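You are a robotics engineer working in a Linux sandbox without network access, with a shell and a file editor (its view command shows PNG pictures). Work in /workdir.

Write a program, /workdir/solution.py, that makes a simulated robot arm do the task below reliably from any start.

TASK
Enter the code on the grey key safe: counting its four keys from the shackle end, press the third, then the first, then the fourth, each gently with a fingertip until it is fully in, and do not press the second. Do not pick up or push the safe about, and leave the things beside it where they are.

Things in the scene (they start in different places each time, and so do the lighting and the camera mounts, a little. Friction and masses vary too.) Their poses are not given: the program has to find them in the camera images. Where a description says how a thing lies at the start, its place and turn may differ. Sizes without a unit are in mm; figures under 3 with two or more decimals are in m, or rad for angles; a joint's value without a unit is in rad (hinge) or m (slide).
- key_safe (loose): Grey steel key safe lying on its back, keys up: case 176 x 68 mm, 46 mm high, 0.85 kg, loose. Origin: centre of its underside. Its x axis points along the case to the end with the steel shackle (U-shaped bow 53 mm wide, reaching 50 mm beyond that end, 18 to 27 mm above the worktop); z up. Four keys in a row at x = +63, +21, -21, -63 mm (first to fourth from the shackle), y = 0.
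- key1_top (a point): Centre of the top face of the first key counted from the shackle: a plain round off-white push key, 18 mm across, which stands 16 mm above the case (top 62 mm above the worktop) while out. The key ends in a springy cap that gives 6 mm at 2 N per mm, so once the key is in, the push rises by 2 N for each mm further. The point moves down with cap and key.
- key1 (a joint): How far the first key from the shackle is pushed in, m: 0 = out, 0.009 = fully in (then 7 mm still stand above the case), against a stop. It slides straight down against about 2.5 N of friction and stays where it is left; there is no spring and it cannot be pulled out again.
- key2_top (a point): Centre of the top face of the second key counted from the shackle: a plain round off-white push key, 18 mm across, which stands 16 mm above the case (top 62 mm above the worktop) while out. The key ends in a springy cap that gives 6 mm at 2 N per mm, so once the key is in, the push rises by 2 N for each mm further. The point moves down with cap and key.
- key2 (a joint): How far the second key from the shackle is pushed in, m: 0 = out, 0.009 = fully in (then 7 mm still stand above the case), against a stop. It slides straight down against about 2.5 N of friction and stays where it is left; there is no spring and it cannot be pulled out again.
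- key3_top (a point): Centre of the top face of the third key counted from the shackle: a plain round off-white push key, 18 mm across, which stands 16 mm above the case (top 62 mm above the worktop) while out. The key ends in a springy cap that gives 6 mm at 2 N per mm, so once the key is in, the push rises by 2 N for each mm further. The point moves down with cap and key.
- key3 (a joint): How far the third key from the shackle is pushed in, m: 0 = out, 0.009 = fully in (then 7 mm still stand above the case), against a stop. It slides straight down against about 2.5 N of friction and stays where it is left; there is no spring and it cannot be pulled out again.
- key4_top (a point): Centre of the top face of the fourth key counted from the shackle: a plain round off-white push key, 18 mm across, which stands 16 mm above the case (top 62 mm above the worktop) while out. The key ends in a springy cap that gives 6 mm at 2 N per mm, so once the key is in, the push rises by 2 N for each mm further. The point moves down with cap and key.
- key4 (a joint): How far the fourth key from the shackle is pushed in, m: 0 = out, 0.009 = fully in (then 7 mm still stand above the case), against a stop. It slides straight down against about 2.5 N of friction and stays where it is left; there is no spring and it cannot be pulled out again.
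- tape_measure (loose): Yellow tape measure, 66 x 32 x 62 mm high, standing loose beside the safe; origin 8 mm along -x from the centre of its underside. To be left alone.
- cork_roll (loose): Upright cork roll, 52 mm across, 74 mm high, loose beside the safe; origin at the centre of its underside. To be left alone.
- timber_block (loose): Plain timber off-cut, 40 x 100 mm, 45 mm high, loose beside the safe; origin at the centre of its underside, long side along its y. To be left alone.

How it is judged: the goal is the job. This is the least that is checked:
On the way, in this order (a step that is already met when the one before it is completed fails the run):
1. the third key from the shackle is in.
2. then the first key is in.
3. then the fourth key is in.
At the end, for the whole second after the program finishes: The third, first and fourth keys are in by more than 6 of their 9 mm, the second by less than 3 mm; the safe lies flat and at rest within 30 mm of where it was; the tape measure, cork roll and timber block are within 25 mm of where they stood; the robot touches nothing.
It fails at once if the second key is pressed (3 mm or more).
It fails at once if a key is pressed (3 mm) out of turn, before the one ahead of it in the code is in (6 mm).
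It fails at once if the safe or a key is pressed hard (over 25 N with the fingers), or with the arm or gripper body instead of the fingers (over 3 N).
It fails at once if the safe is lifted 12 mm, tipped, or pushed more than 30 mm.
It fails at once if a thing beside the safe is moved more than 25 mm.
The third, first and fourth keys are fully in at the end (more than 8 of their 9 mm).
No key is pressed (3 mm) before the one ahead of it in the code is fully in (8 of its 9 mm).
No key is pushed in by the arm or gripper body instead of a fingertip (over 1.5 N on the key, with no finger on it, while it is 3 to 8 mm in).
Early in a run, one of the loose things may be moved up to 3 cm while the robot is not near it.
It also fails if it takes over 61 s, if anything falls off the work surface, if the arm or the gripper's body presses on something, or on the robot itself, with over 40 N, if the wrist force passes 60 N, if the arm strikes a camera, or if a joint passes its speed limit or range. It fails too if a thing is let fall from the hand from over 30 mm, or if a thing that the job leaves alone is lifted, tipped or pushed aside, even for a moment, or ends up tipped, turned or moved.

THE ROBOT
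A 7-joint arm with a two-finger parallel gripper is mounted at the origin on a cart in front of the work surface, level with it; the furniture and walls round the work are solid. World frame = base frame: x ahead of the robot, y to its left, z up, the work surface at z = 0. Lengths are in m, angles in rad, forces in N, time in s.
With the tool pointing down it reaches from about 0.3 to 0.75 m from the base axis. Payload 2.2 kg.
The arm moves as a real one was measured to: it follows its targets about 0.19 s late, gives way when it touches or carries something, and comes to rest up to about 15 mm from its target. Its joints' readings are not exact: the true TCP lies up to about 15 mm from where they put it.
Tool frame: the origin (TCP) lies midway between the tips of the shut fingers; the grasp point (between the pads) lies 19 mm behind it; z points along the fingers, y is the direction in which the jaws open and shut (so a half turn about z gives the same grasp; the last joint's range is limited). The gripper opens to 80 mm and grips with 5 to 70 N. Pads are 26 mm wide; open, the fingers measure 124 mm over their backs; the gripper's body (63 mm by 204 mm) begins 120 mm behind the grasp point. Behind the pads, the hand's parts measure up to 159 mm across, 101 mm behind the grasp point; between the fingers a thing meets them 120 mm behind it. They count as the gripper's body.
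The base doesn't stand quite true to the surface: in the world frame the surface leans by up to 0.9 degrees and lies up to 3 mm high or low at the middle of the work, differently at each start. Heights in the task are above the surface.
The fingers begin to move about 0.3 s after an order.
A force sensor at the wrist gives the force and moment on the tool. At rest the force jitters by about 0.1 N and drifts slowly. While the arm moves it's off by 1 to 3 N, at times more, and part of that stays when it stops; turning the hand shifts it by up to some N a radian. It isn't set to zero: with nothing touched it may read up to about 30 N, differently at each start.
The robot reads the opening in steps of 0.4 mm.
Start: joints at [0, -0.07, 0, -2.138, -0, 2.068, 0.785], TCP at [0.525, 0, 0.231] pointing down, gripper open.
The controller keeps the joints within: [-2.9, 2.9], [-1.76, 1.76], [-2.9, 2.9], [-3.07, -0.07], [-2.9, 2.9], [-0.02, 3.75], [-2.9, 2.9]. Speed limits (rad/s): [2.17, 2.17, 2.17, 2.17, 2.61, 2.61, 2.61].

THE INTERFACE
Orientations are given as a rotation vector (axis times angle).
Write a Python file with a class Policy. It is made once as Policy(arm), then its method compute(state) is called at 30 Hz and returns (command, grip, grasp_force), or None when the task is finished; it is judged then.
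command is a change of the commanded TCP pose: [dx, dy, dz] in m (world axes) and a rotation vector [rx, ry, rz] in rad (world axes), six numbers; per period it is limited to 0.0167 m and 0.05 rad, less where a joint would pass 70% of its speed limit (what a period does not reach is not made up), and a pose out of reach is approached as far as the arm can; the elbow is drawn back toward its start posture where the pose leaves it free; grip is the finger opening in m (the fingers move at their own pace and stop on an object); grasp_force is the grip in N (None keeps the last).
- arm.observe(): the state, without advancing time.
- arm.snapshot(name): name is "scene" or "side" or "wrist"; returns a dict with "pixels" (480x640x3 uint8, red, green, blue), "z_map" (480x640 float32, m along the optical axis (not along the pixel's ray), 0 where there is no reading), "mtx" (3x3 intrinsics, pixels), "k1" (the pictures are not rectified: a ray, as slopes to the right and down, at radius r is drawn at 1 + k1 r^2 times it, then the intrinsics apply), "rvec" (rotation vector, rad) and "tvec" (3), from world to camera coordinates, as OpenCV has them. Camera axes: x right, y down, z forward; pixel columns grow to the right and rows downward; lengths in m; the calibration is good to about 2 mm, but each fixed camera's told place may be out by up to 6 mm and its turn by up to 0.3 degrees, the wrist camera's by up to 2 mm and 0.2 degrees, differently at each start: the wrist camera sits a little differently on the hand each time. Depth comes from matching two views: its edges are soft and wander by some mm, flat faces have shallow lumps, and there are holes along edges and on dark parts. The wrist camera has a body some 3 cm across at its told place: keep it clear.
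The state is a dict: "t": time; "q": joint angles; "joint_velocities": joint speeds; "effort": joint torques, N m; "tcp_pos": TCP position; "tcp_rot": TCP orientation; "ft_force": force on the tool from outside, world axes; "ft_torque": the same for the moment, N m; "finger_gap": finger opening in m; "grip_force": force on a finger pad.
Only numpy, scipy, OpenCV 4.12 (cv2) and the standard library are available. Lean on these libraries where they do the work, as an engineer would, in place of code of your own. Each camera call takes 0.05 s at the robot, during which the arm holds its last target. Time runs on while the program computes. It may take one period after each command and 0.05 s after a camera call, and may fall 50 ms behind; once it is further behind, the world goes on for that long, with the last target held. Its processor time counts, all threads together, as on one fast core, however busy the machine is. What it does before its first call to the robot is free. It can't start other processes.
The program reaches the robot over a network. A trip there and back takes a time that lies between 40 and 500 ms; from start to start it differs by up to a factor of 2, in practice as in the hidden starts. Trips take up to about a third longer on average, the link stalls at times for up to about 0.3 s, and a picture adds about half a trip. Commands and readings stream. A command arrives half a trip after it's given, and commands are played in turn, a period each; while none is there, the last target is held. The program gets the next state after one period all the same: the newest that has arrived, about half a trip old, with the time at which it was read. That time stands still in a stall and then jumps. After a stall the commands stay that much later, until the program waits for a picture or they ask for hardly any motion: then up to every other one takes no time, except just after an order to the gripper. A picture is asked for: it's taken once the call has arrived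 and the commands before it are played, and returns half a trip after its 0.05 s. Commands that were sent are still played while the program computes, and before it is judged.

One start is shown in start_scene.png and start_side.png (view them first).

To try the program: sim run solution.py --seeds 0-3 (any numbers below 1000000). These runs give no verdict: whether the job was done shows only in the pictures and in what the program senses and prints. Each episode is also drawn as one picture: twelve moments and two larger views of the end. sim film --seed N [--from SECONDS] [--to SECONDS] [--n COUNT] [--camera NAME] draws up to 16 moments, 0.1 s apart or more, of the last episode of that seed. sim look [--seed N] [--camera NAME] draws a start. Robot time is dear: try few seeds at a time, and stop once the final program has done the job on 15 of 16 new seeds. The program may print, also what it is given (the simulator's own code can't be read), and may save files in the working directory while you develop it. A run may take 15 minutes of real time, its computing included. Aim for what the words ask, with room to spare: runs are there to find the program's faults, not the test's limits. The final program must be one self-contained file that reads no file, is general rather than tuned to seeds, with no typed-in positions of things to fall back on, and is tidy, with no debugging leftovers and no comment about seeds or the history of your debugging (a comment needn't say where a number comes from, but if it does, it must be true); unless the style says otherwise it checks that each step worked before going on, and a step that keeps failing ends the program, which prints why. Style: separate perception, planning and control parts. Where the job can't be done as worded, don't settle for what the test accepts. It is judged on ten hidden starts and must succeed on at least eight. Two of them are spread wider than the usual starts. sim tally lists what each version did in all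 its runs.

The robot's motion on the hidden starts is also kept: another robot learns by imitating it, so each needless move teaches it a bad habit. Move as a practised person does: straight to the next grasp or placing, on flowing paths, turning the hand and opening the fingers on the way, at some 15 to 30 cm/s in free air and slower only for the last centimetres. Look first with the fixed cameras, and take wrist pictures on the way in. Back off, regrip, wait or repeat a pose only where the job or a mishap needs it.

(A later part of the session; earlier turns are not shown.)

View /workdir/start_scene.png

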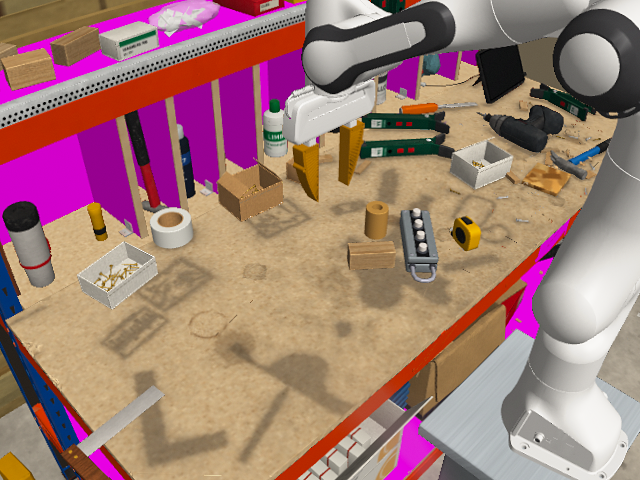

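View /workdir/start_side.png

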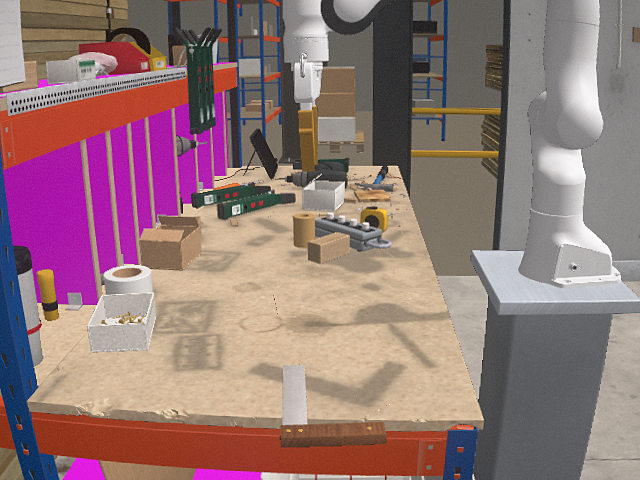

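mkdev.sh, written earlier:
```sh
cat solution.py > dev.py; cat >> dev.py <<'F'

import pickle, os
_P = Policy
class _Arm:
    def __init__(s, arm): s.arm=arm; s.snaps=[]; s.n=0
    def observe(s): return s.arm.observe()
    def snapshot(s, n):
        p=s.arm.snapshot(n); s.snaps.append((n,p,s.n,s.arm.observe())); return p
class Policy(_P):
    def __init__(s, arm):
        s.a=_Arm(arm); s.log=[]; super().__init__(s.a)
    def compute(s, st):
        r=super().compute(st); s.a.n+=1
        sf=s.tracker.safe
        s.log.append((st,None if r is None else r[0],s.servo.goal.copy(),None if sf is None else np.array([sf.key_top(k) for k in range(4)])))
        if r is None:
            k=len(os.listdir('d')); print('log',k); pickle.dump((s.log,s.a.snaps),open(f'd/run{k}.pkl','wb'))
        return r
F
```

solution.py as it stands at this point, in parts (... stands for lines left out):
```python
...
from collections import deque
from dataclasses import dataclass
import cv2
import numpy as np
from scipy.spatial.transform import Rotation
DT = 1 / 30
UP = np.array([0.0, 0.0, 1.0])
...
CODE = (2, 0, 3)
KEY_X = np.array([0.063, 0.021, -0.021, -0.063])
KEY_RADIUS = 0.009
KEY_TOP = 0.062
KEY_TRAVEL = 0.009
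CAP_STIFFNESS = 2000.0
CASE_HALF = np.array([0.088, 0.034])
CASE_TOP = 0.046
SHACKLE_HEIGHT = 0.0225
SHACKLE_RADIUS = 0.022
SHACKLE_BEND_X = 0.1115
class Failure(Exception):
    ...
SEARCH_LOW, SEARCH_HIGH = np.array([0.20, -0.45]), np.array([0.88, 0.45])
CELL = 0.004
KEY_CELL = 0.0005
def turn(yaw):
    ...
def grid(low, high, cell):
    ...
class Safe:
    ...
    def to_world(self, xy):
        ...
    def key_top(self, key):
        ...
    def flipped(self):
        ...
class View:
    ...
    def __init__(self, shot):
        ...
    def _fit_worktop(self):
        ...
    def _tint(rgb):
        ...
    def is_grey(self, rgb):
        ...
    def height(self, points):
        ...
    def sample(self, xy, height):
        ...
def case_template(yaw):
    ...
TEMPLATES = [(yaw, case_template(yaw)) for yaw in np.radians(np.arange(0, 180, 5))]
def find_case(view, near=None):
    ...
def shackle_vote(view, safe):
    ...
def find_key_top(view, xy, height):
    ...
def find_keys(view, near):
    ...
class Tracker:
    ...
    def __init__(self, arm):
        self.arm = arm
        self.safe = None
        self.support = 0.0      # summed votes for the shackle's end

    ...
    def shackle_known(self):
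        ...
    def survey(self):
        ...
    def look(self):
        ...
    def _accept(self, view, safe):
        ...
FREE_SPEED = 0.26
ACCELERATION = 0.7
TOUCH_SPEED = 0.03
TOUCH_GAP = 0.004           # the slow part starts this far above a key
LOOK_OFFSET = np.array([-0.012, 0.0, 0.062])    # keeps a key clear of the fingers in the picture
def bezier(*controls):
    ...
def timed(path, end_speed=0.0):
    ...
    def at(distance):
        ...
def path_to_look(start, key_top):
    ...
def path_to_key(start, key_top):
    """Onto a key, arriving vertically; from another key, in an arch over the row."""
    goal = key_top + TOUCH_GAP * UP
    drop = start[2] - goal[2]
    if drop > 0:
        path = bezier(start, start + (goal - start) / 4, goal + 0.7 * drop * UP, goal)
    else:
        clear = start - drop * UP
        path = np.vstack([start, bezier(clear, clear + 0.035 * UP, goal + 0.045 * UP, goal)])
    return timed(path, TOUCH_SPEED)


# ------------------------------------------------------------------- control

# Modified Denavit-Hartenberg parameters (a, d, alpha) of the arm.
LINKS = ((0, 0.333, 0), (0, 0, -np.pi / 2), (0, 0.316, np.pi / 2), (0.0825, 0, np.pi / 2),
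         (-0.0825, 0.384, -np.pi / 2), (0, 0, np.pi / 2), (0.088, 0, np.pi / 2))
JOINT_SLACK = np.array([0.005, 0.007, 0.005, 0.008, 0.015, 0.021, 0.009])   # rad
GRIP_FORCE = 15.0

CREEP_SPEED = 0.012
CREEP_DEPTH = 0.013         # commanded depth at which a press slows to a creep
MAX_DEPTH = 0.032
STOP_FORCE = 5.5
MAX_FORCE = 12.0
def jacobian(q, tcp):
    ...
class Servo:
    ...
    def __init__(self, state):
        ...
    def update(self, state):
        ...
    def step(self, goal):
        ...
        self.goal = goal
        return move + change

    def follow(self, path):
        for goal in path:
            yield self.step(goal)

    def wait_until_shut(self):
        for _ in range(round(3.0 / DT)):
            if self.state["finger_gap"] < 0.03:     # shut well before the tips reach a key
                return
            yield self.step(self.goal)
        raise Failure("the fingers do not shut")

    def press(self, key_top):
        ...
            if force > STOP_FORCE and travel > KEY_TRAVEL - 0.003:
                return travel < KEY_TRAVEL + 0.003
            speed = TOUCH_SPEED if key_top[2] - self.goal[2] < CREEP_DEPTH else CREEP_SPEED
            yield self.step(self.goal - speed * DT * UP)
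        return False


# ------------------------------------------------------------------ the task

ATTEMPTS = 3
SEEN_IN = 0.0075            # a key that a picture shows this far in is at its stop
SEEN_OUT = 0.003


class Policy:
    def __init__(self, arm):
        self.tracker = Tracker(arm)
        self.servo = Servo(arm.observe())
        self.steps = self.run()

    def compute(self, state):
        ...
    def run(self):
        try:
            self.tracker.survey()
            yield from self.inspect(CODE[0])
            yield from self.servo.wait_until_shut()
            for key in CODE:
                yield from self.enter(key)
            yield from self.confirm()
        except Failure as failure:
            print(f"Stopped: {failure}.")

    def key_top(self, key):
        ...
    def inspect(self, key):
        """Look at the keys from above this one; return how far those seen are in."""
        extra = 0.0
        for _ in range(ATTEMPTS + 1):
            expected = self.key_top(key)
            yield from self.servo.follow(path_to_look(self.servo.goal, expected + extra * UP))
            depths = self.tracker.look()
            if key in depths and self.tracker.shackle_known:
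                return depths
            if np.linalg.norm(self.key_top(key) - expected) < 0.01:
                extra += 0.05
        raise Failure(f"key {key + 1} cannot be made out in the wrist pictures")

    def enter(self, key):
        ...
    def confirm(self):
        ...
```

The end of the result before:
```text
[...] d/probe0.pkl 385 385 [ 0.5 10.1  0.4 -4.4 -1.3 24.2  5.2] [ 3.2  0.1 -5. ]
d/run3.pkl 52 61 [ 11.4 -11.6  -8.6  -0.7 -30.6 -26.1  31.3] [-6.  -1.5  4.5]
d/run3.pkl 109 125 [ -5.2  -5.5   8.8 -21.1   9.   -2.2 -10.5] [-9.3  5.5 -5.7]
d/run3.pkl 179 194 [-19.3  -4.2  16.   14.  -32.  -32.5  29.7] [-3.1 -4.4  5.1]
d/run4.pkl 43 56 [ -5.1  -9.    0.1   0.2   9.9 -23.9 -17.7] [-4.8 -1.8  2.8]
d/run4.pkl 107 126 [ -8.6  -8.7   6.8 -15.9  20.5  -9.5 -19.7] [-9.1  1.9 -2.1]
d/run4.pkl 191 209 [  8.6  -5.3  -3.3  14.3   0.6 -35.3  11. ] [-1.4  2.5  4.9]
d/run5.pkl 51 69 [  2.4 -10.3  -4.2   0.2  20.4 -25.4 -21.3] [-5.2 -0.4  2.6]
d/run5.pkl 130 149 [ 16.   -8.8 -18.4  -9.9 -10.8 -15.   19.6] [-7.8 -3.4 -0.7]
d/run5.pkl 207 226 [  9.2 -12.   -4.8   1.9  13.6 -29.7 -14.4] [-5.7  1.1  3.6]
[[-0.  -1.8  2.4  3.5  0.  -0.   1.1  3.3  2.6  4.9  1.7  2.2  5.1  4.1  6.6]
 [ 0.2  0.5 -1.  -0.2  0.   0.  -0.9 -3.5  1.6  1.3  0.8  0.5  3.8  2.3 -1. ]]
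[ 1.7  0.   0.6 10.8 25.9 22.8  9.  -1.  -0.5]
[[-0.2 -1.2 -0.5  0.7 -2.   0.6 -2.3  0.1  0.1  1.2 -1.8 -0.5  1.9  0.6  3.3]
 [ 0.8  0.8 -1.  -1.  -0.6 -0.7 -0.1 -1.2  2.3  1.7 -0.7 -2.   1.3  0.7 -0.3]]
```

```bash
cd /workdir; python3 - <<'E'
s=open('solution.py').read()
a=s.index("JOINT_SLACK =");b=s.index("# ------------------------------------------------------------------ the task")
s=s[:a]+'''TOOL_LENGTH = 0.3123        # from the last joint's frame to the TCP
JOINT_SLACK = np.array([1.5, 3, 1, 11, 26, 23, 9]) * 1e-3   # rad by which friction holds a joint back
LAG_PERIODS = 12            # from a command until its effect is read
GRIP_FORCE = 15.0

CREEP_SPEED = 0.018
CREEP_DEPTH = 0.015         # commanded depth at which a press slows to a creep
MAX_DEPTH = 0.038
SLIDE_FORCE = 1.2           # at least this is felt while a key slides
STOP_FORCE = 5.2
MAX_FORCE = 11.0
MAX_SIDESTEP = 0.007        # across the thin way of the shut fingertips


def kinematics(q):
    """TCP position, orientation of the last link, and the Jacobian."""
    frame, frames = np.eye(4), []
    for (a, d, alpha), angle in zip(LINKS, q):
        c, s, ca, sa = np.cos(angle), np.sin(angle), np.cos(alpha), np.sin(alpha)
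        frame = frame @ np.array([[c, -s, 0, a], [s * ca, c * ca, -sa, -d * sa],
                                  [s * sa, c * sa, ca, d * ca], [0, 0, 0, 1]])
        frames.append(frame)
    axes, origins = np.array(frames)[:, :3, 2], np.array(frames)[:, :3, 3]
    tcp = origins[-1] + TOOL_LENGTH * axes[-1]
    return tcp, frame[:3, :3], np.vstack([np.cross(axes, tcp - origins).T, axes.T])


class Servo:
    """Turns tip positions into commands, holding the hand's orientation.

    Friction stops each joint short of its target, and the readings come too
    late to correct that on the way down to a key. So the place where the tip
    will come to rest is predicted, and the target leads by the difference.
    """

    def __init__(self, state):
        self.goal = np.array(state["tcp_pos"], float)
        self.lead = np.zeros(3)
        self.orientation = kinematics(state["q"])[1]
        self.joint_targets = deque([np.array(state["q"], float)], maxlen=LAG_PERIODS + 1)
        self.states = deque([state], maxlen=45)

    @property
    def state(self):
        return self.states[-1]

    def update(self, state):
        if state["t"] > self.state["t"]:
            self.states.append(state)

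    def _shortfall(self, target):
        """How far the tip will stay from this target, given those before it."""
        measured = np.asarray(self.state["q"])
        q = self.joint_targets[-1]
        for _ in range(2):
            tcp, orientation, jac = kinematics(q)
            inverse = np.linalg.pinv(jac)
            twist = Rotation.from_matrix(self.orientation @ orientation.T).as_rotvec()
            elbow = 0.1 * (np.eye(7) - inverse @ jac) @ (measured - q)
            q = q + inverse @ np.r_[target - tcp, twist] + elbow
        self.joint_targets.append(q)
        rest = measured
        for joints in self.joint_targets:
            rest = np.clip(rest, joints - JOINT_SLACK, joints + JOINT_SLACK)
        return jac[:3] @ (q - rest)

    def step(self, goal):
        change = 0.5 * (self._shortfall(goal + self.lead) - self.lead)
        move = goal - self.goal + change
        self.goal, self.lead = goal, self.lead + change
        return np.r_[move, np.zeros(3)]

    def follow(self, path):
        for goal in path:
            yield self.step(goal)

    def wait_for_fingers(self):
        """Make sure that the fingers will be shut by the time they reach a key."""
        for _ in range(round(3.0 / DT)):
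            if self.state["finger_gap"] < 0.04:
                return
            yield self.step(self.goal)
        raise Failure("the fingers do not shut")

    def press(self, key_top):
        """Push down on a key; return whether it was felt to slide to its stop."""
        free = [s["ft_force"][2] for s in self.states if s["tcp_pos"][2] > key_top[2] + TOUCH_GAP]
        zero = np.median(free) if free else self.state["ft_force"][2]
        sliding = []
        while key_top[2] - self.goal[2] < MAX_DEPTH:
            force = (self.states[-1]["ft_force"][2] + self.states[-2]["ft_force"][2]) / 2 - zero
            offset = self.state["tcp_pos"] - key_top
            travel = -offset[2] - force / CAP_STIFFNESS
            if force > MAX_FORCE:
                return False
            if 0.002 < travel < KEY_TRAVEL:
                sliding.append(force)
            if force > STOP_FORCE and travel > KEY_TRAVEL - 0.003:
                slid = bool(sliding) and np.median(sliding) > SLIDE_FORCE
                return slid and travel < KEY_TRAVEL + 0.003 and abs(offset[1]) < MAX_SIDESTEP
            speed = TOUCH_SPEED if key_top[2] - self.goal[2] < CREEP_DEPTH else CREEP_SPEED
            yield self.step(self.goal - speed * DT * UP)
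        return False


'''+s[b:]
s=s.replace("wait_until_shut","wait_for_fingers").replace('''        self.tracker = Tracker(arm)
''','''        self.arm = arm
        self.tracker = Tracker(arm)
''').replace('''            depths = self.tracker.look()
''','''            depths = self.tracker.look()
            self.servo.update(self.arm.observe())
''')
open('solution.py','w').write(s)
E
cat > t3.py <<'E'
import pickle,glob,numpy as np
from solution import *
import solution as S
for f in sorted(glob.glob('d/*.pkl')):
  log,sn=pickle.load(open(f,'rb'));p=sn[0][1];v=View(p);s,m=find_case(v)
  o=v.sample
  def smp(xy,h):
    rgb,P,i=o(xy,h);P[np.linalg.norm(xy-s.centre,axis=-1)<.11]=np.nan;return rgb,P,i
  v.sample=smp;s2,m2=find_case(v);print(f,round(m,2),round(m2,2),s2.centre)
E
python3 t3.py; sh mkdev.sh; sim run dev.py --seeds 10,12,13,17 | grep -v drawn; python3 an.py 6 7 8 9
```

View /workdir/m.png

```text
d/probe0.pkl 0.82 0.21 [ 0.76  -0.294]
d/probe1.pkl 0.74 0.17 [ 0.768 -0.314]
d/probe2.pkl 0.79 0.21 [ 0.736 -0.29 ]
d/run3.pkl 0.58 0.16 [ 0.768 -0.322]
d/run4.pkl 0.79 0.21 [ 0.768 -0.186]
d/run5.pkl 0.82 0.2 [ 0.768 -0.334]
seed 10: ran (11.37 s)
  peaks (forces smoothed over 0.04 s; joint_speed as a share of its limit): {'wrist_N': 12.08, 'joint_speed': 0.24}
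  printed:
    Key 3: stop felt.
    Key 1: stop felt.
    Key 4: stop felt.
    Seen in, mm: {1: 8.9, 2: -0.2, 3: 9.1, 4: 8.9}
    The code is entered.
    log 6
seed 12: ran (12.03 s)
  peaks (forces smoothed over 0.04 s; joint_speed as a share of its limit): {'wrist_N': 10.88, 'joint_speed': 0.25}
  printed:
    Key 3: stop felt.
    Key 1: stop felt.
    Key 4: stop felt.
    Seen in, mm: {1: 9.1, 2: -0.1, 3: 9.2, 4: 9.1}
    The code is entered.
    log 8
seed 13: ran (11.09 s)
  peaks (forces smoothed over 0.04 s; joint_speed as a share of its limit): {'wrist_N': 13.58, 'joint_speed': 0.27}
  printed:
    Key 3: stop felt.
    Key 1: stop felt.
    Key 4: stop felt.
    Seen in, mm: {1: 9.1, 2: 0.1, 3: 9.4, 4: 9.2}
    The code is entered.
    log 7
seed 17: ran (14.12 s)
  peaks (forces smoothed over 0.04 s; joint_speed as a share of its limit): {'wrist_N': 18.25, 'joint_speed': 0.31}
  printed:
    Key 3: stop felt.
    Key 1: stop felt.
    Key 4: stop felt.
    Seen in, mm: {3: 9.1, 4: 8.8}
    The code is entered.
    log 9
4 run
run 6
   scene 0 t 0.21 k3 [ 571.9 -131.5   61.3] yaw 40.0 m 0.58 vote 2.00 {}
   wrist 0 t 0.47 k3 [ 584.9 -146.8   63.8] yaw 40.6 m 0.87 vote 0.94 {0: -0.3, 1: -0.1, 2: -0.1, 3: -0.0}
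   wrist 34 t 2.02 k3 [ 580.2 -148.2   62. ] yaw 40.5 m 0.83 vote 1.76 {0: -0.4, 1: -0.1, 2: 0.0, 3: -0.1}
   wrist 258 t 9.99 k3 [ 579.  -146.7   61.9] yaw 40.7 m 0.80 vote 0.71 {0: 8.9, 1: -0.2, 2: 9.1, 3: 8.9}
   key 3 touch [-4.4  1.4] bottom [  0.8   0.5 -13.3] leave [-0.3  1.7] F [-3.2  0.8 11.9] dur 1.77
   key 1 touch [-3.6  0.5] bottom [ -1.5   0.2 -10.9] leave [-1.2 -0.2] F [-3.4  0.5  7.8] dur 1.53
   key 4 touch [-0.8 -2.4] bottom [ -0.6  -2.3 -11.5] leave [-0.4 -2.2] F [-2.  -0.8  8.2] dur 1.38
   clearance over key2 15.7
run 7
   scene 0 t 0.2 k3 [616.9 167.   64.3] yaw 115.0 m 0.84 vote 1.00 {}
   wrist 0 t 0.47 k3 [632.1 154.9  63.7] yaw 114.7 m 0.76 vote 0.47 {1: 0.0, 2: 0.2, 3: -0.2}
   wrist 36 t 1.95 k3 [634.4 156.1  64.2] yaw 114.7 m 0.90 vote 1.76 {0: -0.1, 1: 0.1, 2: 0.1, 3: -0.1}
   wrist 258 t 9.71 k3 [632.6 156.2  63.6] yaw 114.8 m 0.77 vote 1.65 {0: 9.1, 1: 0.1, 2: 9.4, 3: 9.2}
   key 3 touch [ 0.5 -1.6] bottom [  0.4  -1.4 -12.6] leave [-1.   0.3] F [-0.1 -0.2  6.1] dur 1.31
   key 1 touch [-0.9 -0.3] bottom [  0.1   0.1 -14.2] leave [-1.5 -2.6] F [-2.6 -0.3 11.8] dur 1.32
   key 4 touch [-2.7 -1.4] bottom [  0.1  -0.9 -16.7] leave [-1.9 -1.2] F [-3.4 -0.4 13.8] dur 1.70
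   clearance over key2 14.2
run 8
   scene 0 t 0.28 k3 [433.5 124.2  63.1] yaw 300.0 m 0.82 vote -1.53 {}
   wrist 0 t 0.75 k3 [451.8 106.3  62.2] yaw 299.0 m 0.67 vote 1.00 {0: -0.1, 1: -0.3}
   wrist 32 t 2.3 k3 [452.2 111.5  64.4] yaw 299.3 m 0.83 vote 1.76 {0: 0.0, 1: 0.1, 2: 0.1, 3: -0.3}
   wrist 264 t 10.61 k3 [452.3 113.2  64.8] yaw 299.4 m 0.86 vote 1.65 {0: 9.1, 1: -0.1, 2: 9.2, 3: 9.1}
   key 3 touch [-1.6 -1.7] bottom [ -1.2  -1.6 -14.1] leave [-2.7 -2. ] F [-2.2 -0.3  7.5] dur 1.55
   key 1 touch [ 3.6 -2.7] bottom [  3.3  -2.3 -15.8] leave [-6.3  3.6] F [-0.4 -1.1  8.8] dur 1.57
   key 4 touch [3.  1.8] bottom [  2.8   1.6 -15.7] leave [2.7 1.6] F [-1.7  0.4 11. ] dur 1.43
   clearance over key2 9.8
run 9
   scene 0 t 0.23 k3 [ 460.9 -231.8   58.8] yaw 175.0 m 0.76 vote 0.41 {}
   wrist 0 t 0.53 k3 [ 468.3 -251.    65.1] yaw 180.0 m 0.71 vote 1.00 {0: 0.0, 1: -0.0, 2: -0.1, 3: 0.0}
   wrist 44 t 2.31 k3 [ 461.1 -251.7   62.9] yaw 180.0 m 0.57 vote 1.00 {2: 0.3, 3: 0.1}
   wrist 290 t 10.97 k3 [ 461.1 -251.7   62.9] yaw 180.0 m 0.33 vote 1.00 {}
   wrist 307 t 11.84 k3 [ 465.1 -251.7   62.6] yaw 180.0 m 0.41 vote 1.00 {}
   wrist 324 t 12.73 k3 [ 461.3 -254.1   62.5] yaw 180.0 m 0.47 vote 1.00 {2: 9.1, 3: 8.8}
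   key 3 touch [-4.3  2.8] bottom [  2.3   0.1 -16.5] leave [-3.6  1.5] F [-2.2  1.2 12.1] dur 1.79
   key 1 touch [-4.1  2.1] bottom [  2.4   0.3 -16.5] leave [-0.2  2.7] F [-4.   2.6 18.4] dur 2.08
   key 4 touch [0.1 2.3] bottom [  1.9   1.3 -17.3] leave [0.6 1.8] F [-2.2  2.8 13.8] dur 1.67
   clearance over key2 12.9
```

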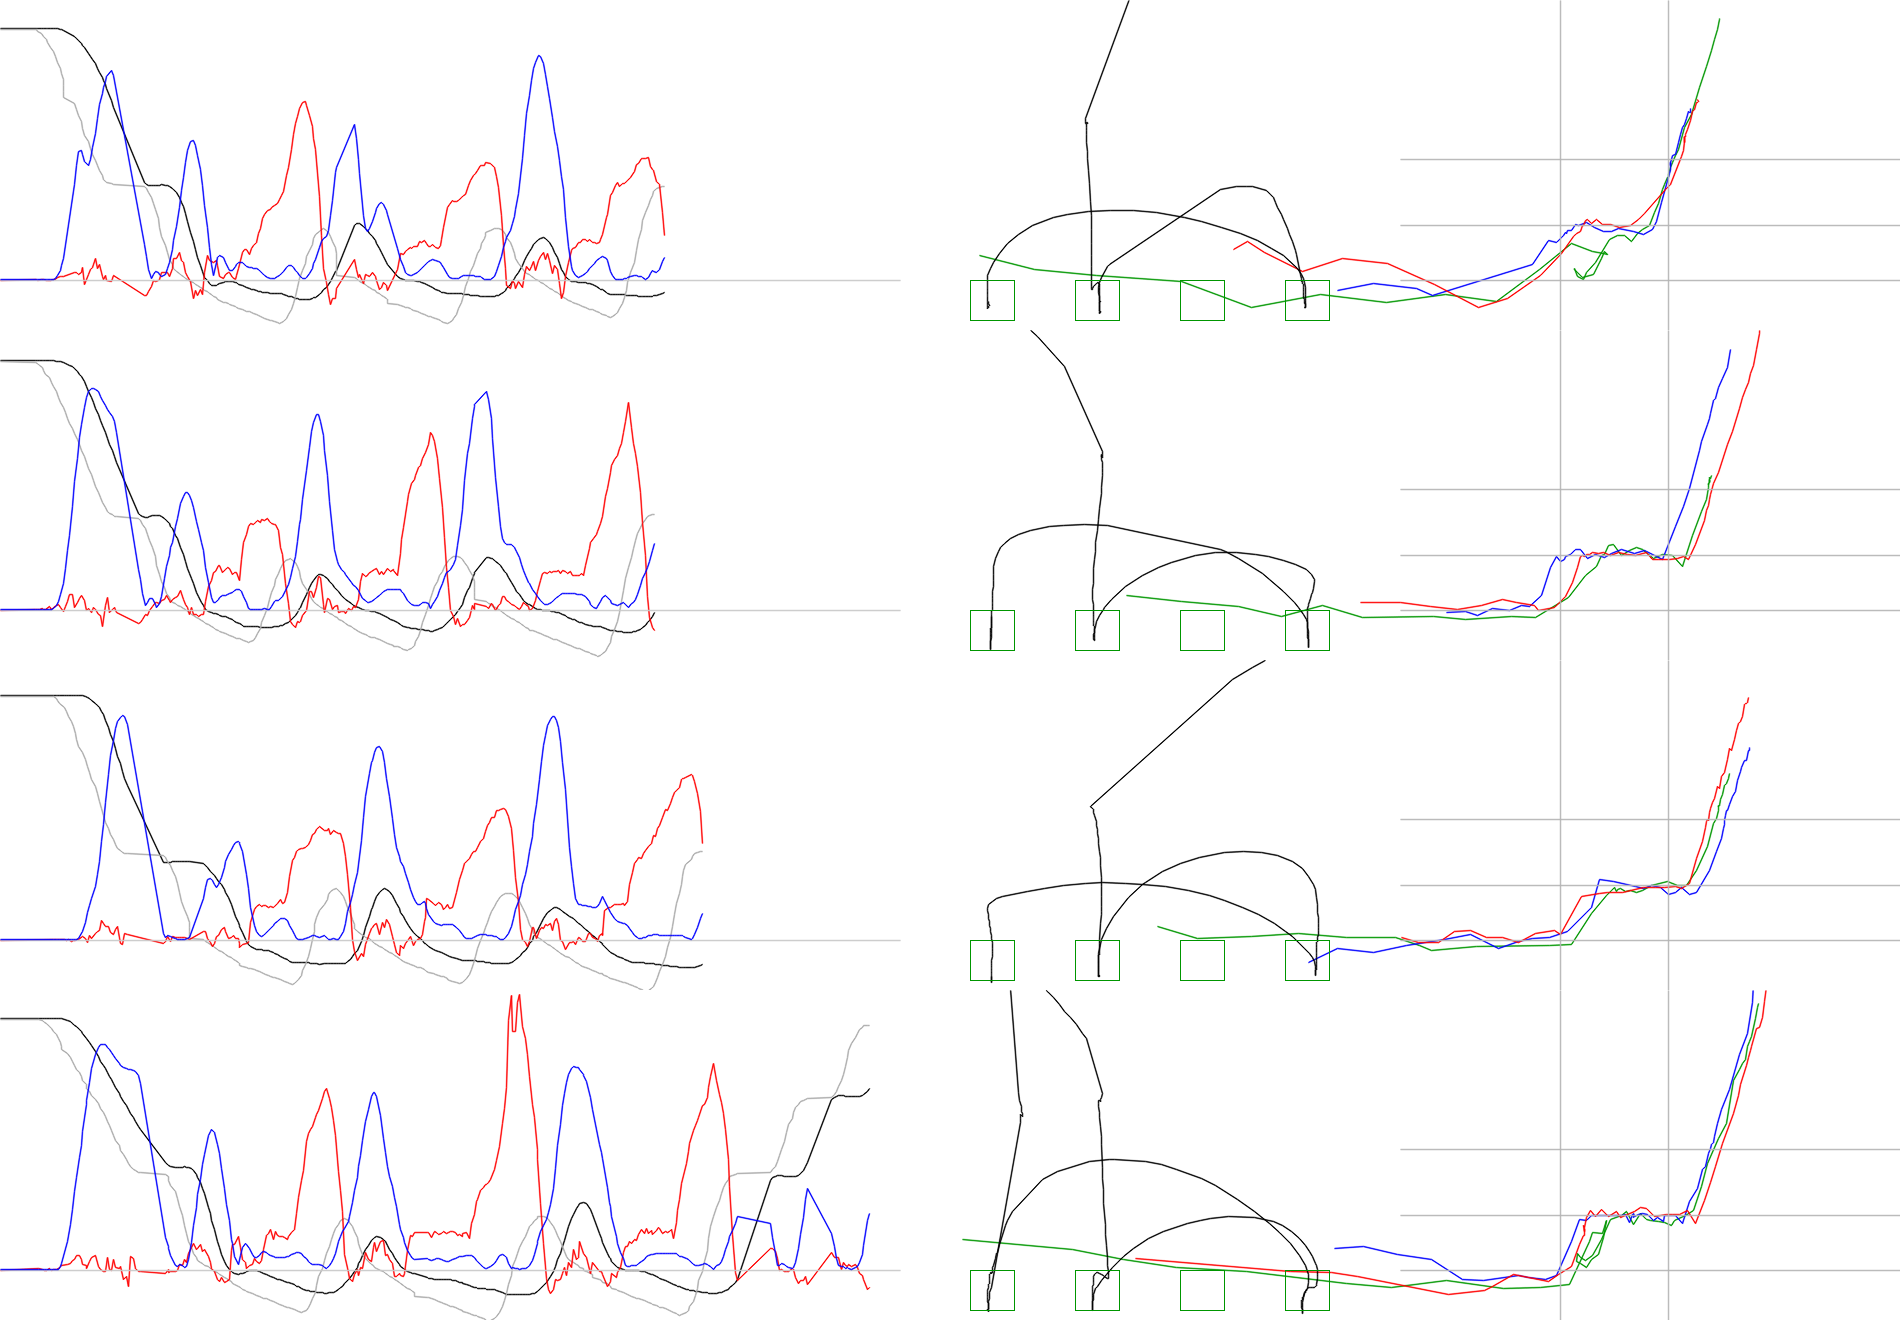

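```bash
cd /workdir; cat > t4.py <<'E'
import pickle,sys,numpy as np
np.set_printoptions(precision=1,suppress=True,linewidth=190)
log,sn=pickle.load(open(f'd/run{sys.argv[1]}.pkl','rb'));tg=log[0][0]['tcp_pos'].copy()
for i,l in enumerate(log[:-1]):
    tg=tg+l[1][:3];s=l[0]
    if int(sys.argv[2])<=i<int(sys.argv[3]) and i%2==0:
        K=l[3][np.argmin(np.linalg.norm(l[3]-l[2],axis=1))]
        print(i,'%.2f'%s['t'],'goal %.1f'%((l[2]-K)[2]*1e3),'lead',(tg-l[2])*1e3,'meas',(s['tcp_pos']-K)*1e3,'F',s['ft_force']-log[0][0]['ft_force'],(s['q'][[1,3,5]]*1e3).round())
E
python3 t4.py 9 50 215; python3 t4.py 7 195 245
```

```text
50 2.53 goal 46.5 lead [ 2.5  2.4 -3.8] meas [-1.9 -0.9 67.2] F [ 0.5  0.1 -0. ] [   68. -2247.  2295.]
52 2.60 goal 35.0 lead [ 2.2  2.4 -4. ] meas [-1.6 -1.  67.5] F [0.3 0.  0.3] [   68. -2246.  2295.]
54 2.66 goal 22.9 lead [ 1.9  2.3 -4. ] meas [-1.4 -1.  67.5] F [-0.1  0.1  0.5] [   68. -2246.  2295.]
56 2.73 goal 13.7 lead [ 1.7  2.2 -3.9] meas [-1.2 -0.8 66.5] F [ 0.2 -0.   1.5] [   69. -2249.  2300.]
58 2.80 goal 7.4 lead [ 1.5  2.  -3.9] meas [-1.5 -0.  62.8] F [0.2 0.2 1.4] [   71. -2257.  2313.]
60 2.86 goal 4.0 lead [ 1.4  2.  -3.8] meas [-2.1  1.  57.3] F [-0.2 -0.2  1.7] [   77. -2267.  2330.]
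62 2.92 goal 2.0 lead [ 1.4  1.9 -3.8] meas [-2.4  2.  49.8] F [0.3 0.1 1.4] [   86. -2277.  2351.]
64 3.00 goal 0.0 lead [ 1.3  1.9 -3.8] meas [-2.5  3.2 36.4] F [0.7 0.4 0.5] [  108. -2289.  2385.]
66 3.06 goal -2.0 lead [ 2.6  1.2 -2.8] meas [-2.9  3.6 26.2] F [ 0.5  0.8 -0.1] [  127. -2295.  2409.]
68 3.13 goal -4.0 lead [ 7.9 -1.3  1.6] meas [-3.5  3.6 14. ] F [-0.3  0.9 -0.8] [  151. -2300.  2434.]
70 3.21 goal -6.0 lead [ 8.5 -1.4  3. ] meas [-4.   3.2  4.7] F [-0.1  0.4 -0.9] [  172. -2301.  2451.]
72 3.27 goal -8.0 lead [ 9.1 -1.7  3.5] meas [-4.3  2.8 -0.8] F [ 0.2  0.5 -0.7] [  184. -2301.  2461.]
74 3.32 goal -10.0 lead [ 9.8 -2.1  3.8] meas [-4.2  2.8 -2.7] F [-0.2  0.6  1.7] [  188. -2301.  2465.]
76 3.40 goal -12.0 lead [10.6 -2.6  4. ] meas [-4.1  2.9 -3.8] F [-1.   0.3  2.2] [  191. -2301.  2468.]
78 3.47 goal -14.0 lead [11.4 -3.1  4.3] meas [-3.2  2.4 -3.2] F [-1.   0.5  0.7] [  191. -2299.  2468.]
80 3.52 goal -15.6 lead [12.2 -3.5  4.5] meas [-1.7  1.7 -2.2] F [0.2 0.3 0.1] [  191. -2296.  2468.]
82 3.60 goal -16.8 lead [12.4 -3.7  4.6] meas [-0.   0.9 -1.4] F [0.3 0.2 0.4] [  192. -2292.  2468.]
84 3.67 goal -18.0 lead [12.4 -3.8  4.6] meas [ 0.9  0.5 -1.7] F [0.1 0.4 0.6] [  195. -2289.  2468.]
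86 3.73 goal -19.2 lead [12.3 -3.9  4.5] meas [ 1.4  0.3 -2.7] F [0.  0.5 0.7] [  199. -2286.  2468.]
88 3.80 goal -20.4 lead [11.9 -3.8  4.3] meas [ 1.7  0.1 -4.2] F [-1.1  0.7  2.3] [  203. -2284.  2469.]
90 3.87 goal -21.6 lead [10.9 -3.4  3.6] meas [ 1.8  0.1 -5.6] F [-1.   0.5  2.7] [  207. -2282.  2469.]
92 3.93 goal -22.8 lead [ 8.3 -2.2  1.7] meas [ 1.9  0.1 -6.7] F [-0.5  0.4  2.5] [  211. -2280.  2469.]
94 3.99 goal -24.0 lead [ 3.6  0.1 -1.4] meas [ 2.  -0.  -7.6] F [-1.   0.4  2.3] [  213. -2279.  2470.]
96 4.07 goal -25.2 lead [ 2.2  0.7 -1.6] meas [ 2.2 -0.1 -8.7] F [-0.9  0.7  2.1] [  216. -2278.  2472.]
98 4.12 goal -26.4 lead [ 1.8  0.9 -1.8] meas [ 2.3 -0.1 -9.5] F [-1.1  0.8  2.3] [  218. -2278.  2474.]
100 4.20 goal -27.6 lead [ 1.2  1.1 -2.7] meas [  2.3  -0.1 -11.1] F [-1.2  0.9  2.7] [  221. -2278.  2477.]
102 4.26 goal -28.8 lead [ 0.8  1.3 -3.4] meas [  2.3  -0.1 -12.3] F [-1.4  1.1  4.8] [  224. -2278.  2480.]
104 4.33 goal -28.7 lead [ 0.7  1.4 -3.2] meas [  2.2  -0.  -13.9] F [-0.7  1.1  6.6] [  226. -2281.  2487.]
106 4.41 goal -26.0 lead [ 0.3  1.7 -1.9] meas [  2.2   0.  -14.9] F [-1.2  1.1  9.1] [  226. -2286.  2495.]
108 4.47 goal -20.2 lead [-2.5  3.  -2.2] meas [  2.2   0.  -15.4] F [-1.6  1.   9.6] [  226. -2288.  2499.]
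110 4.53 goal -11.3 lead [-6.2  4.7 -3.2] meas [  2.2   0.  -15.8] F [-1.6  1.1 10.4] [  226. -2290.  2502.]
112 4.60 goal 0.1 lead [-9.9  5.8 -4.3] meas [  2.2   0.1 -16.3] F [-1.9  1.1 11.4] [  226. -2292.  2506.]
114 4.67 goal 10.1 lead [-11.1   5.4  -4.6] meas [  2.3   0.1 -16.5] F [-2.2  1.2 12.1] [  226. -2293.  2508.]
116 4.73 goal 18.9 lead [-11.7   4.8  -4.7] meas [  2.4  -0.  -16.2] F [-2.3  1.4 10.9] [  225. -2293.  2508.]
118 4.79 goal 26.5 lead [-12.    4.3  -4.8] meas [  2.2   0.1 -15.4] F [-1.4  0.7  8.9] [  222. -2294.  2508.]
120 4.87 goal 32.1 lead [-12.4   3.8  -4.9] meas [ 44.    0.2 -12.5] F [ 1.  -0.   5.3] [  215. -2299.  2508.]
122 4.92 goal 33.5 lead [-11.9   2.6  -4.6] meas [43.7  0.3 -9.7] F [1.4 0.1 1. ] [  206. -2304.  2508.]
124 4.99 goal 30.9 lead [-9.5  1.  -3.8] meas [42.2  0.8 -6.3] F [ 0.3  0.6 -0.5] [  193. -2311.  2505.]
126 5.07 goal 25.6 lead [-5.7 -1.3 -2.6] meas [80.4  1.5 -0.9] F [ 1.1  0.1 -0.3] [  175. -2321.  2496.]
128 5.12 goal 17.6 lead [-3.  -2.8 -3.3] meas [75.9  1.8  4. ] F [ 0.8 -0.8 -0.4] [  156. -2332.  2486.]
130 5.18 goal 10.2 lead [-1.9 -2.5 -3.4] meas [69.5  1.7  9.6] F [ 1.2 -0.6  0.1] [  131. -2348.  2477.]
132 5.26 goal 5.4 lead [-1.3 -1.8 -3.4] meas [57.5  0.6 16.3] F [1.2 0.4 0.7] [   92. -2379.  2470.]
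134 5.33 goal 3.0 lead [-1.1 -1.5 -3.4] meas [42.3 -1.2 20.8] F [0.2 0.1 1.5] [   52. -2419.  2469.]
136 5.38 goal 1.0 lead [-0.9 -1.2 -3.4] meas [31.4 -2.1 22.1] F [-1.   0.6  1.3] [   28. -2445.  2469.]
138 5.47 goal -1.0 lead [-0.8 -1.  -3.4] meas [13.5 -2.4 20.3] F [-1.   0.4  1.9] [   -2. -2486.  2472.]
140 5.53 goal -3.0 lead [-0.7 -0.8 -3.4] meas [ 6.  -2.1 16.4] F [-1.   0.1  1.1] [   -8. -2507.  2484.]
142 5.60 goal -5.0 lead [-0.7 -0.7 -3.3] meas [ 0.8 -1.  10.7] F [-0.7 -0.2  0.5] [   -7. -2524.  2501.]
144 5.66 goal -7.0 lead [-0.6 -0.6 -3.3] meas [-1.9  0.6  6.4] F [-0.6  0.4 -0.5] [   -4. -2535.  2514.]
146 5.72 goal -9.0 lead [ 0.4 -1.2 -2.6] meas [-3.6  1.7  2.6] F [-0.5  0.7 -0.4] [    0. -2542.  2524.]
148 5.78 goal -11.0 lead [ 4.2 -3.6  0.2] meas [-4.2  2.1  0.3] F [-0.4  0.3 -0.2] [    5. -2545.  2531.]
150 5.86 goal -13.0 lead [ 7.1 -5.3  2.9] meas [-3.9  2.1 -1.6] F [-0.9  0.4  2.3] [    9. -2546.  2537.]
152 5.92 goal -15.0 lead [ 7.7 -5.6  3.5] meas [-3.9  2.1 -2.6] F [-1.2 -0.   2.5] [   12. -2546.  2540.]
154 5.92 goal -16.2 lead [ 8.3 -5.9  3.8] meas [-3.9  2.1 -2.6] F [-1.2 -0.   2.5] [   12. -2546.  2540.]
156 5.92 goal -17.4 lead [ 8.8 -6.1  4. ] meas [-3.9  2.1 -2.6] F [-1.2 -0.   2.5] [   12. -2546.  2540.]
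158 6.12 goal -18.6 lead [ 9.4 -6.5  4.2] meas [-3.4  2.2 -5.4] F [-1.9  0.2  2.5] [   20. -2546.  2548.]
160 6.21 goal -19.8 lead [10.2 -6.9  4.4] meas [-2.6  2.  -6. ] F [-1.4  0.3  2.5] [   23. -2544.  2549.]
162 6.27 goal -21.0 lead [10.6 -7.1  4.5] meas [-1.8  1.8 -6.1] F [-1.3  0.3  2.4] [   25. -2541.  2549.]
164 6.34 goal -22.2 lead [10.7 -7.1  4.5] meas [-0.8  1.5 -6.1] F [-1.2  0.6  2.6] [   27. -2539.  2549.]
166 6.40 goal -23.4 lead [10.8 -7.1  4.5] meas [-0.2  1.4 -6.3] F [-1.3  0.2  2.5] [   29. -2537.  2549.]
168 6.47 goal -24.6 lead [10.7 -7.   4.4] meas [ 0.3  1.2 -6.9] F [-1.2  0.4  2.6] [   32. -2535.  2550.]
170 6.54 goal -25.8 lead [10.3 -6.7  4.1] meas [ 0.9  0.9 -7.8] F [-1.3  0.7  2.3] [   36. -2533.  2551.]
172 6.60 goal -27.0 lead [ 9.3 -6.   3.4] meas [ 1.3  0.7 -8.6] F [-1.2  0.8  2.2] [   39. -2532.  2553.]
174 6.67 goal -28.2 lead [ 6.7 -4.3  1.6] meas [ 1.8  0.5 -9.7] F [-1.4  0.5  2.5] [   43. -2530.  2555.]
176 6.73 goal -29.4 lead [ 2.1 -1.3 -1.4] meas [  2.3   0.2 -10.8] F [-1.5  0.4  3.1] [   47. -2528.  2558.]
178 6.81 goal -30.6 lead [ 0.6 -0.3 -2.2] meas [  2.5   0.2 -11.9] F [-2.4  1.   4.6] [   51. -2527.  2559.]
180 6.86 goal -31.8 lead [-0.1  0.1 -2.8] meas [  2.5   0.1 -12.4] F [-2.5  1.4  5.3] [   53. -2526.  2559.]
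182 6.93 goal -33.0 lead [-0.3  0.2 -3. ] meas [  2.5   0.1 -12.7] F [-2.3  1.3  5.7] [   54. -2526.  2559.]
184 6.97 goal -34.2 lead [-0.4  0.3 -3.1] meas [  2.5   0.1 -12.8] F [-2.4  1.4  5.8] [   54. -2526.  2560.]
186 7.06 goal -32.6 lead [-0.3  0.3 -1.9] meas [  2.5   0.1 -13.2] F [-2.8  1.6  6.7] [   55. -2526.  2561.]
188 7.13 goal -28.1 lead [-2.6  1.7 -1.9] meas [  2.4   0.2 -14.1] F [-2.4  1.3  8.2] [   57. -2527.  2564.]
190 7.21 goal -20.5 lead [-6.3  3.9 -3. ] meas [  2.3   0.3 -15.6] F [-2.3  1.  10.7] [   58. -2533.  2575.]
192 7.27 goal -9.8 lead [-10.    5.8  -4.2] meas [  2.4   0.3 -16.5] F [-3.8  2.1 16.6] [   58. -2537.  2584.]
194 7.33 goal 2.0 lead [-11.2   5.9  -4.5] meas [  2.4   0.3 -16.4] F [-3.4  2.7 15.9] [   57. -2539.  2586.]
196 7.39 goal 11.0 lead [-10.2   4.6  -3.6] meas [  2.4   0.3 -16.5] F [-3.7  2.4 17.8] [   56. -2540.  2588.]
198 7.47 goal 18.8 lead [-4.1  0.6  0.6] meas [  2.4   0.3 -16.4] F [-3.5  2.2 16.3] [   56. -2541.  2589.]
200 7.53 goal 25.8 lead [-2.4  0.4  0.8] meas [  2.4   0.3 -16.3] F [-2.8  1.8 14.3] [   55. -2541.  2589.]
202 7.60 goal 30.6 lead [-1.9  0.5  0.9] meas [-39.8   0.5 -16.5] F [-1.   0.5 11.1] [   53. -2543.  2589.]
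204 7.67 goal 33.9 lead [-1.7  0.8  0.9] meas [-40.    0.6 -15. ] F [ 0.3 -0.2  8. ] [   48. -2546.  2589.]
206 7.72 goal 34.7 lead [-1.6  1.   0.9] meas [-82.    0.6 -13.4] F [ 0.2 -0.7  4.4] [   40. -2549.  2589.]
208 7.80 goal 33.9 lead [-1.5  1.2  0.9] meas [-82.7   1.1  -9.4] F [ 0.2 -0.2 -0.5] [   25. -2556.  2586.]
210 7.87 goal 30.7 lead [-1.5  1.4  0.9] meas [-84.4   2.4  -5.2] F [-0.1  0.1 -1.6] [   11. -2558.  2570.]
212 7.93 goal 24.6 lead [-1.3  1.4  0.9] meas [-125.1    2.9    0.9] F [-1.6  0.7 -0.6] [   -2. -2551.  2549.]
214 8.00 goal 17.4 lead [-0.   0.8  1.3] meas [-119.4    2.5    9.6] F [-1.6 -0.7 -0.6] [  -11. -2533.  2523.]
196 7.27 goal -6.0 lead [6.7 4.5 3.5] meas [-6.8 -1.5 20. ] F [-0.2 -0.5  0.6] [  475. -1781.  2256.]
198 7.35 goal -8.0 lead [7.4 4.5 3.7] meas [-5.5 -1.9 13.3] F [ 0.2 -0.7  0.3] [  493. -1769.  2256.]
200 7.42 goal -10.0 lead [8.1 4.6 3.9] meas [-4.7 -1.7  8.5] F [ 0.1 -0.3  0. ] [  506. -1761.  2256.]
202 7.48 goal -12.0 lead [8.7 4.6 4.1] meas [-4.  -1.6  4.8] F [0.3 0.3 0.5] [  516. -1754.  2256.]
204 7.55 goal -14.0 lead [9.4 4.7 4.2] meas [-3.5 -1.5  2.1] F [0.3 0.2 0.2] [  523. -1749.  2256.]
206 7.61 goal -15.6 lead [9.9 4.8 4.4] meas [-3.1 -1.5  0.4] F [ 0.1 -0.3  0.1] [  528. -1746.  2256.]
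208 7.68 goal -16.8 lead [10.3  4.9  4.5] meas [-2.5 -1.4 -1. ] F [-0.5  0.3  1.3] [  533. -1742.  2256.]
210 7.75 goal -18.0 lead [10.7  4.9  4.6] meas [-2.1 -1.3 -1.7] F [-0.9 -0.1  2.4] [  535. -1740.  2256.]
212 7.82 goal -19.2 lead [11.   5.   4.7] meas [-1.7 -1.2 -2. ] F [-0.9  0.1  2.5] [  537. -1739.  2256.]
214 7.88 goal -20.4 lead [11.1  5.   4.7] meas [-1.4 -1.2 -2.4] F [-1.2  0.1  2.5] [  538. -1737.  2256.]
216 7.95 goal -21.6 lead [11.1  5.   4.7] meas [-1.2 -1.1 -3.2] F [-1.1 -0.2  2.6] [  540. -1735.  2256.]
218 8.01 goal -22.8 lead [11.   4.9  4.6] meas [-1.  -1.1 -4.2] F [-1.1 -0.2  2.5] [  543. -1734.  2256.]
220 8.07 goal -24.0 lead [10.5  4.8  4.1] meas [-0.9 -1.1 -5.6] F [-1.3 -0.2  2.5] [  547. -1732.  2256.]
222 8.15 goal -25.2 lead [8.7 4.4 2.5] meas [-0.8 -1.1 -7.2] F [-1.   0.1  2.6] [  550. -1729.  2257.]
224 8.20 goal -26.4 lead [ 3.9  3.5 -0.9] meas [-0.6 -1.  -8.2] F [-1.2 -0.3  2.3] [  553. -1728.  2257.]
226 8.28 goal -27.6 lead [ 2.4  3.2 -0.7] meas [-0.1 -0.9 -9.8] F [-1.2  0.2  2.3] [  557. -1726.  2259.]
228 8.33 goal -28.8 lead [ 2.   3.  -0.8] meas [  0.1  -0.9 -10.7] F [-1.   0.3  2.3] [  559. -1725.  2260.]
230 8.42 goal -30.0 lead [ 1.6  3.  -1.4] meas [  0.2  -0.9 -12. ] F [-1.2 -0.   4.1] [  562. -1724.  2261.]
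232 8.48 goal -31.2 lead [ 1.   2.8 -2.7] meas [  0.2  -0.9 -12.4] F [-1.6 -0.2  4.8] [  562. -1724.  2262.]
234 8.54 goal -32.4 lead [ 0.4  2.7 -4. ] meas [  0.2  -0.9 -12.5] F [-1.8 -0.3  5.2] [  563. -1724.  2262.]
236 8.61 goal -30.9 lead [ 0.3  2.7 -3.7] meas [  0.1  -0.9 -13.2] F [-1.7 -0.   6.2] [  563. -1726.  2265.]
238 8.68 goal -26.6 lead [-0.6  2.5 -1.9] meas [  0.1  -0.9 -14.4] F [-1.7 -0.3  8.1] [  563. -1730.  2271.]
240 8.74 goal -19.4 lead [-3.3  2.1 -2.3] meas [  0.1  -0.9 -15.2] F [-2.2 -0.6  9.7] [  563. -1733.  2276.]
242 8.82 goal -9.3 lead [-6.5  1.7 -3.1] meas [  0.1  -0.9 -15.7] F [-2.5 -0.5 10.3] [  563. -1734.  2278.]
244 8.88 goal 3.7 lead [-10.4   1.3  -4.2] meas [  0.1  -0.9 -16.1] F [-2.6 -0.4 11.1] [  563. -1735.  2280.]
```

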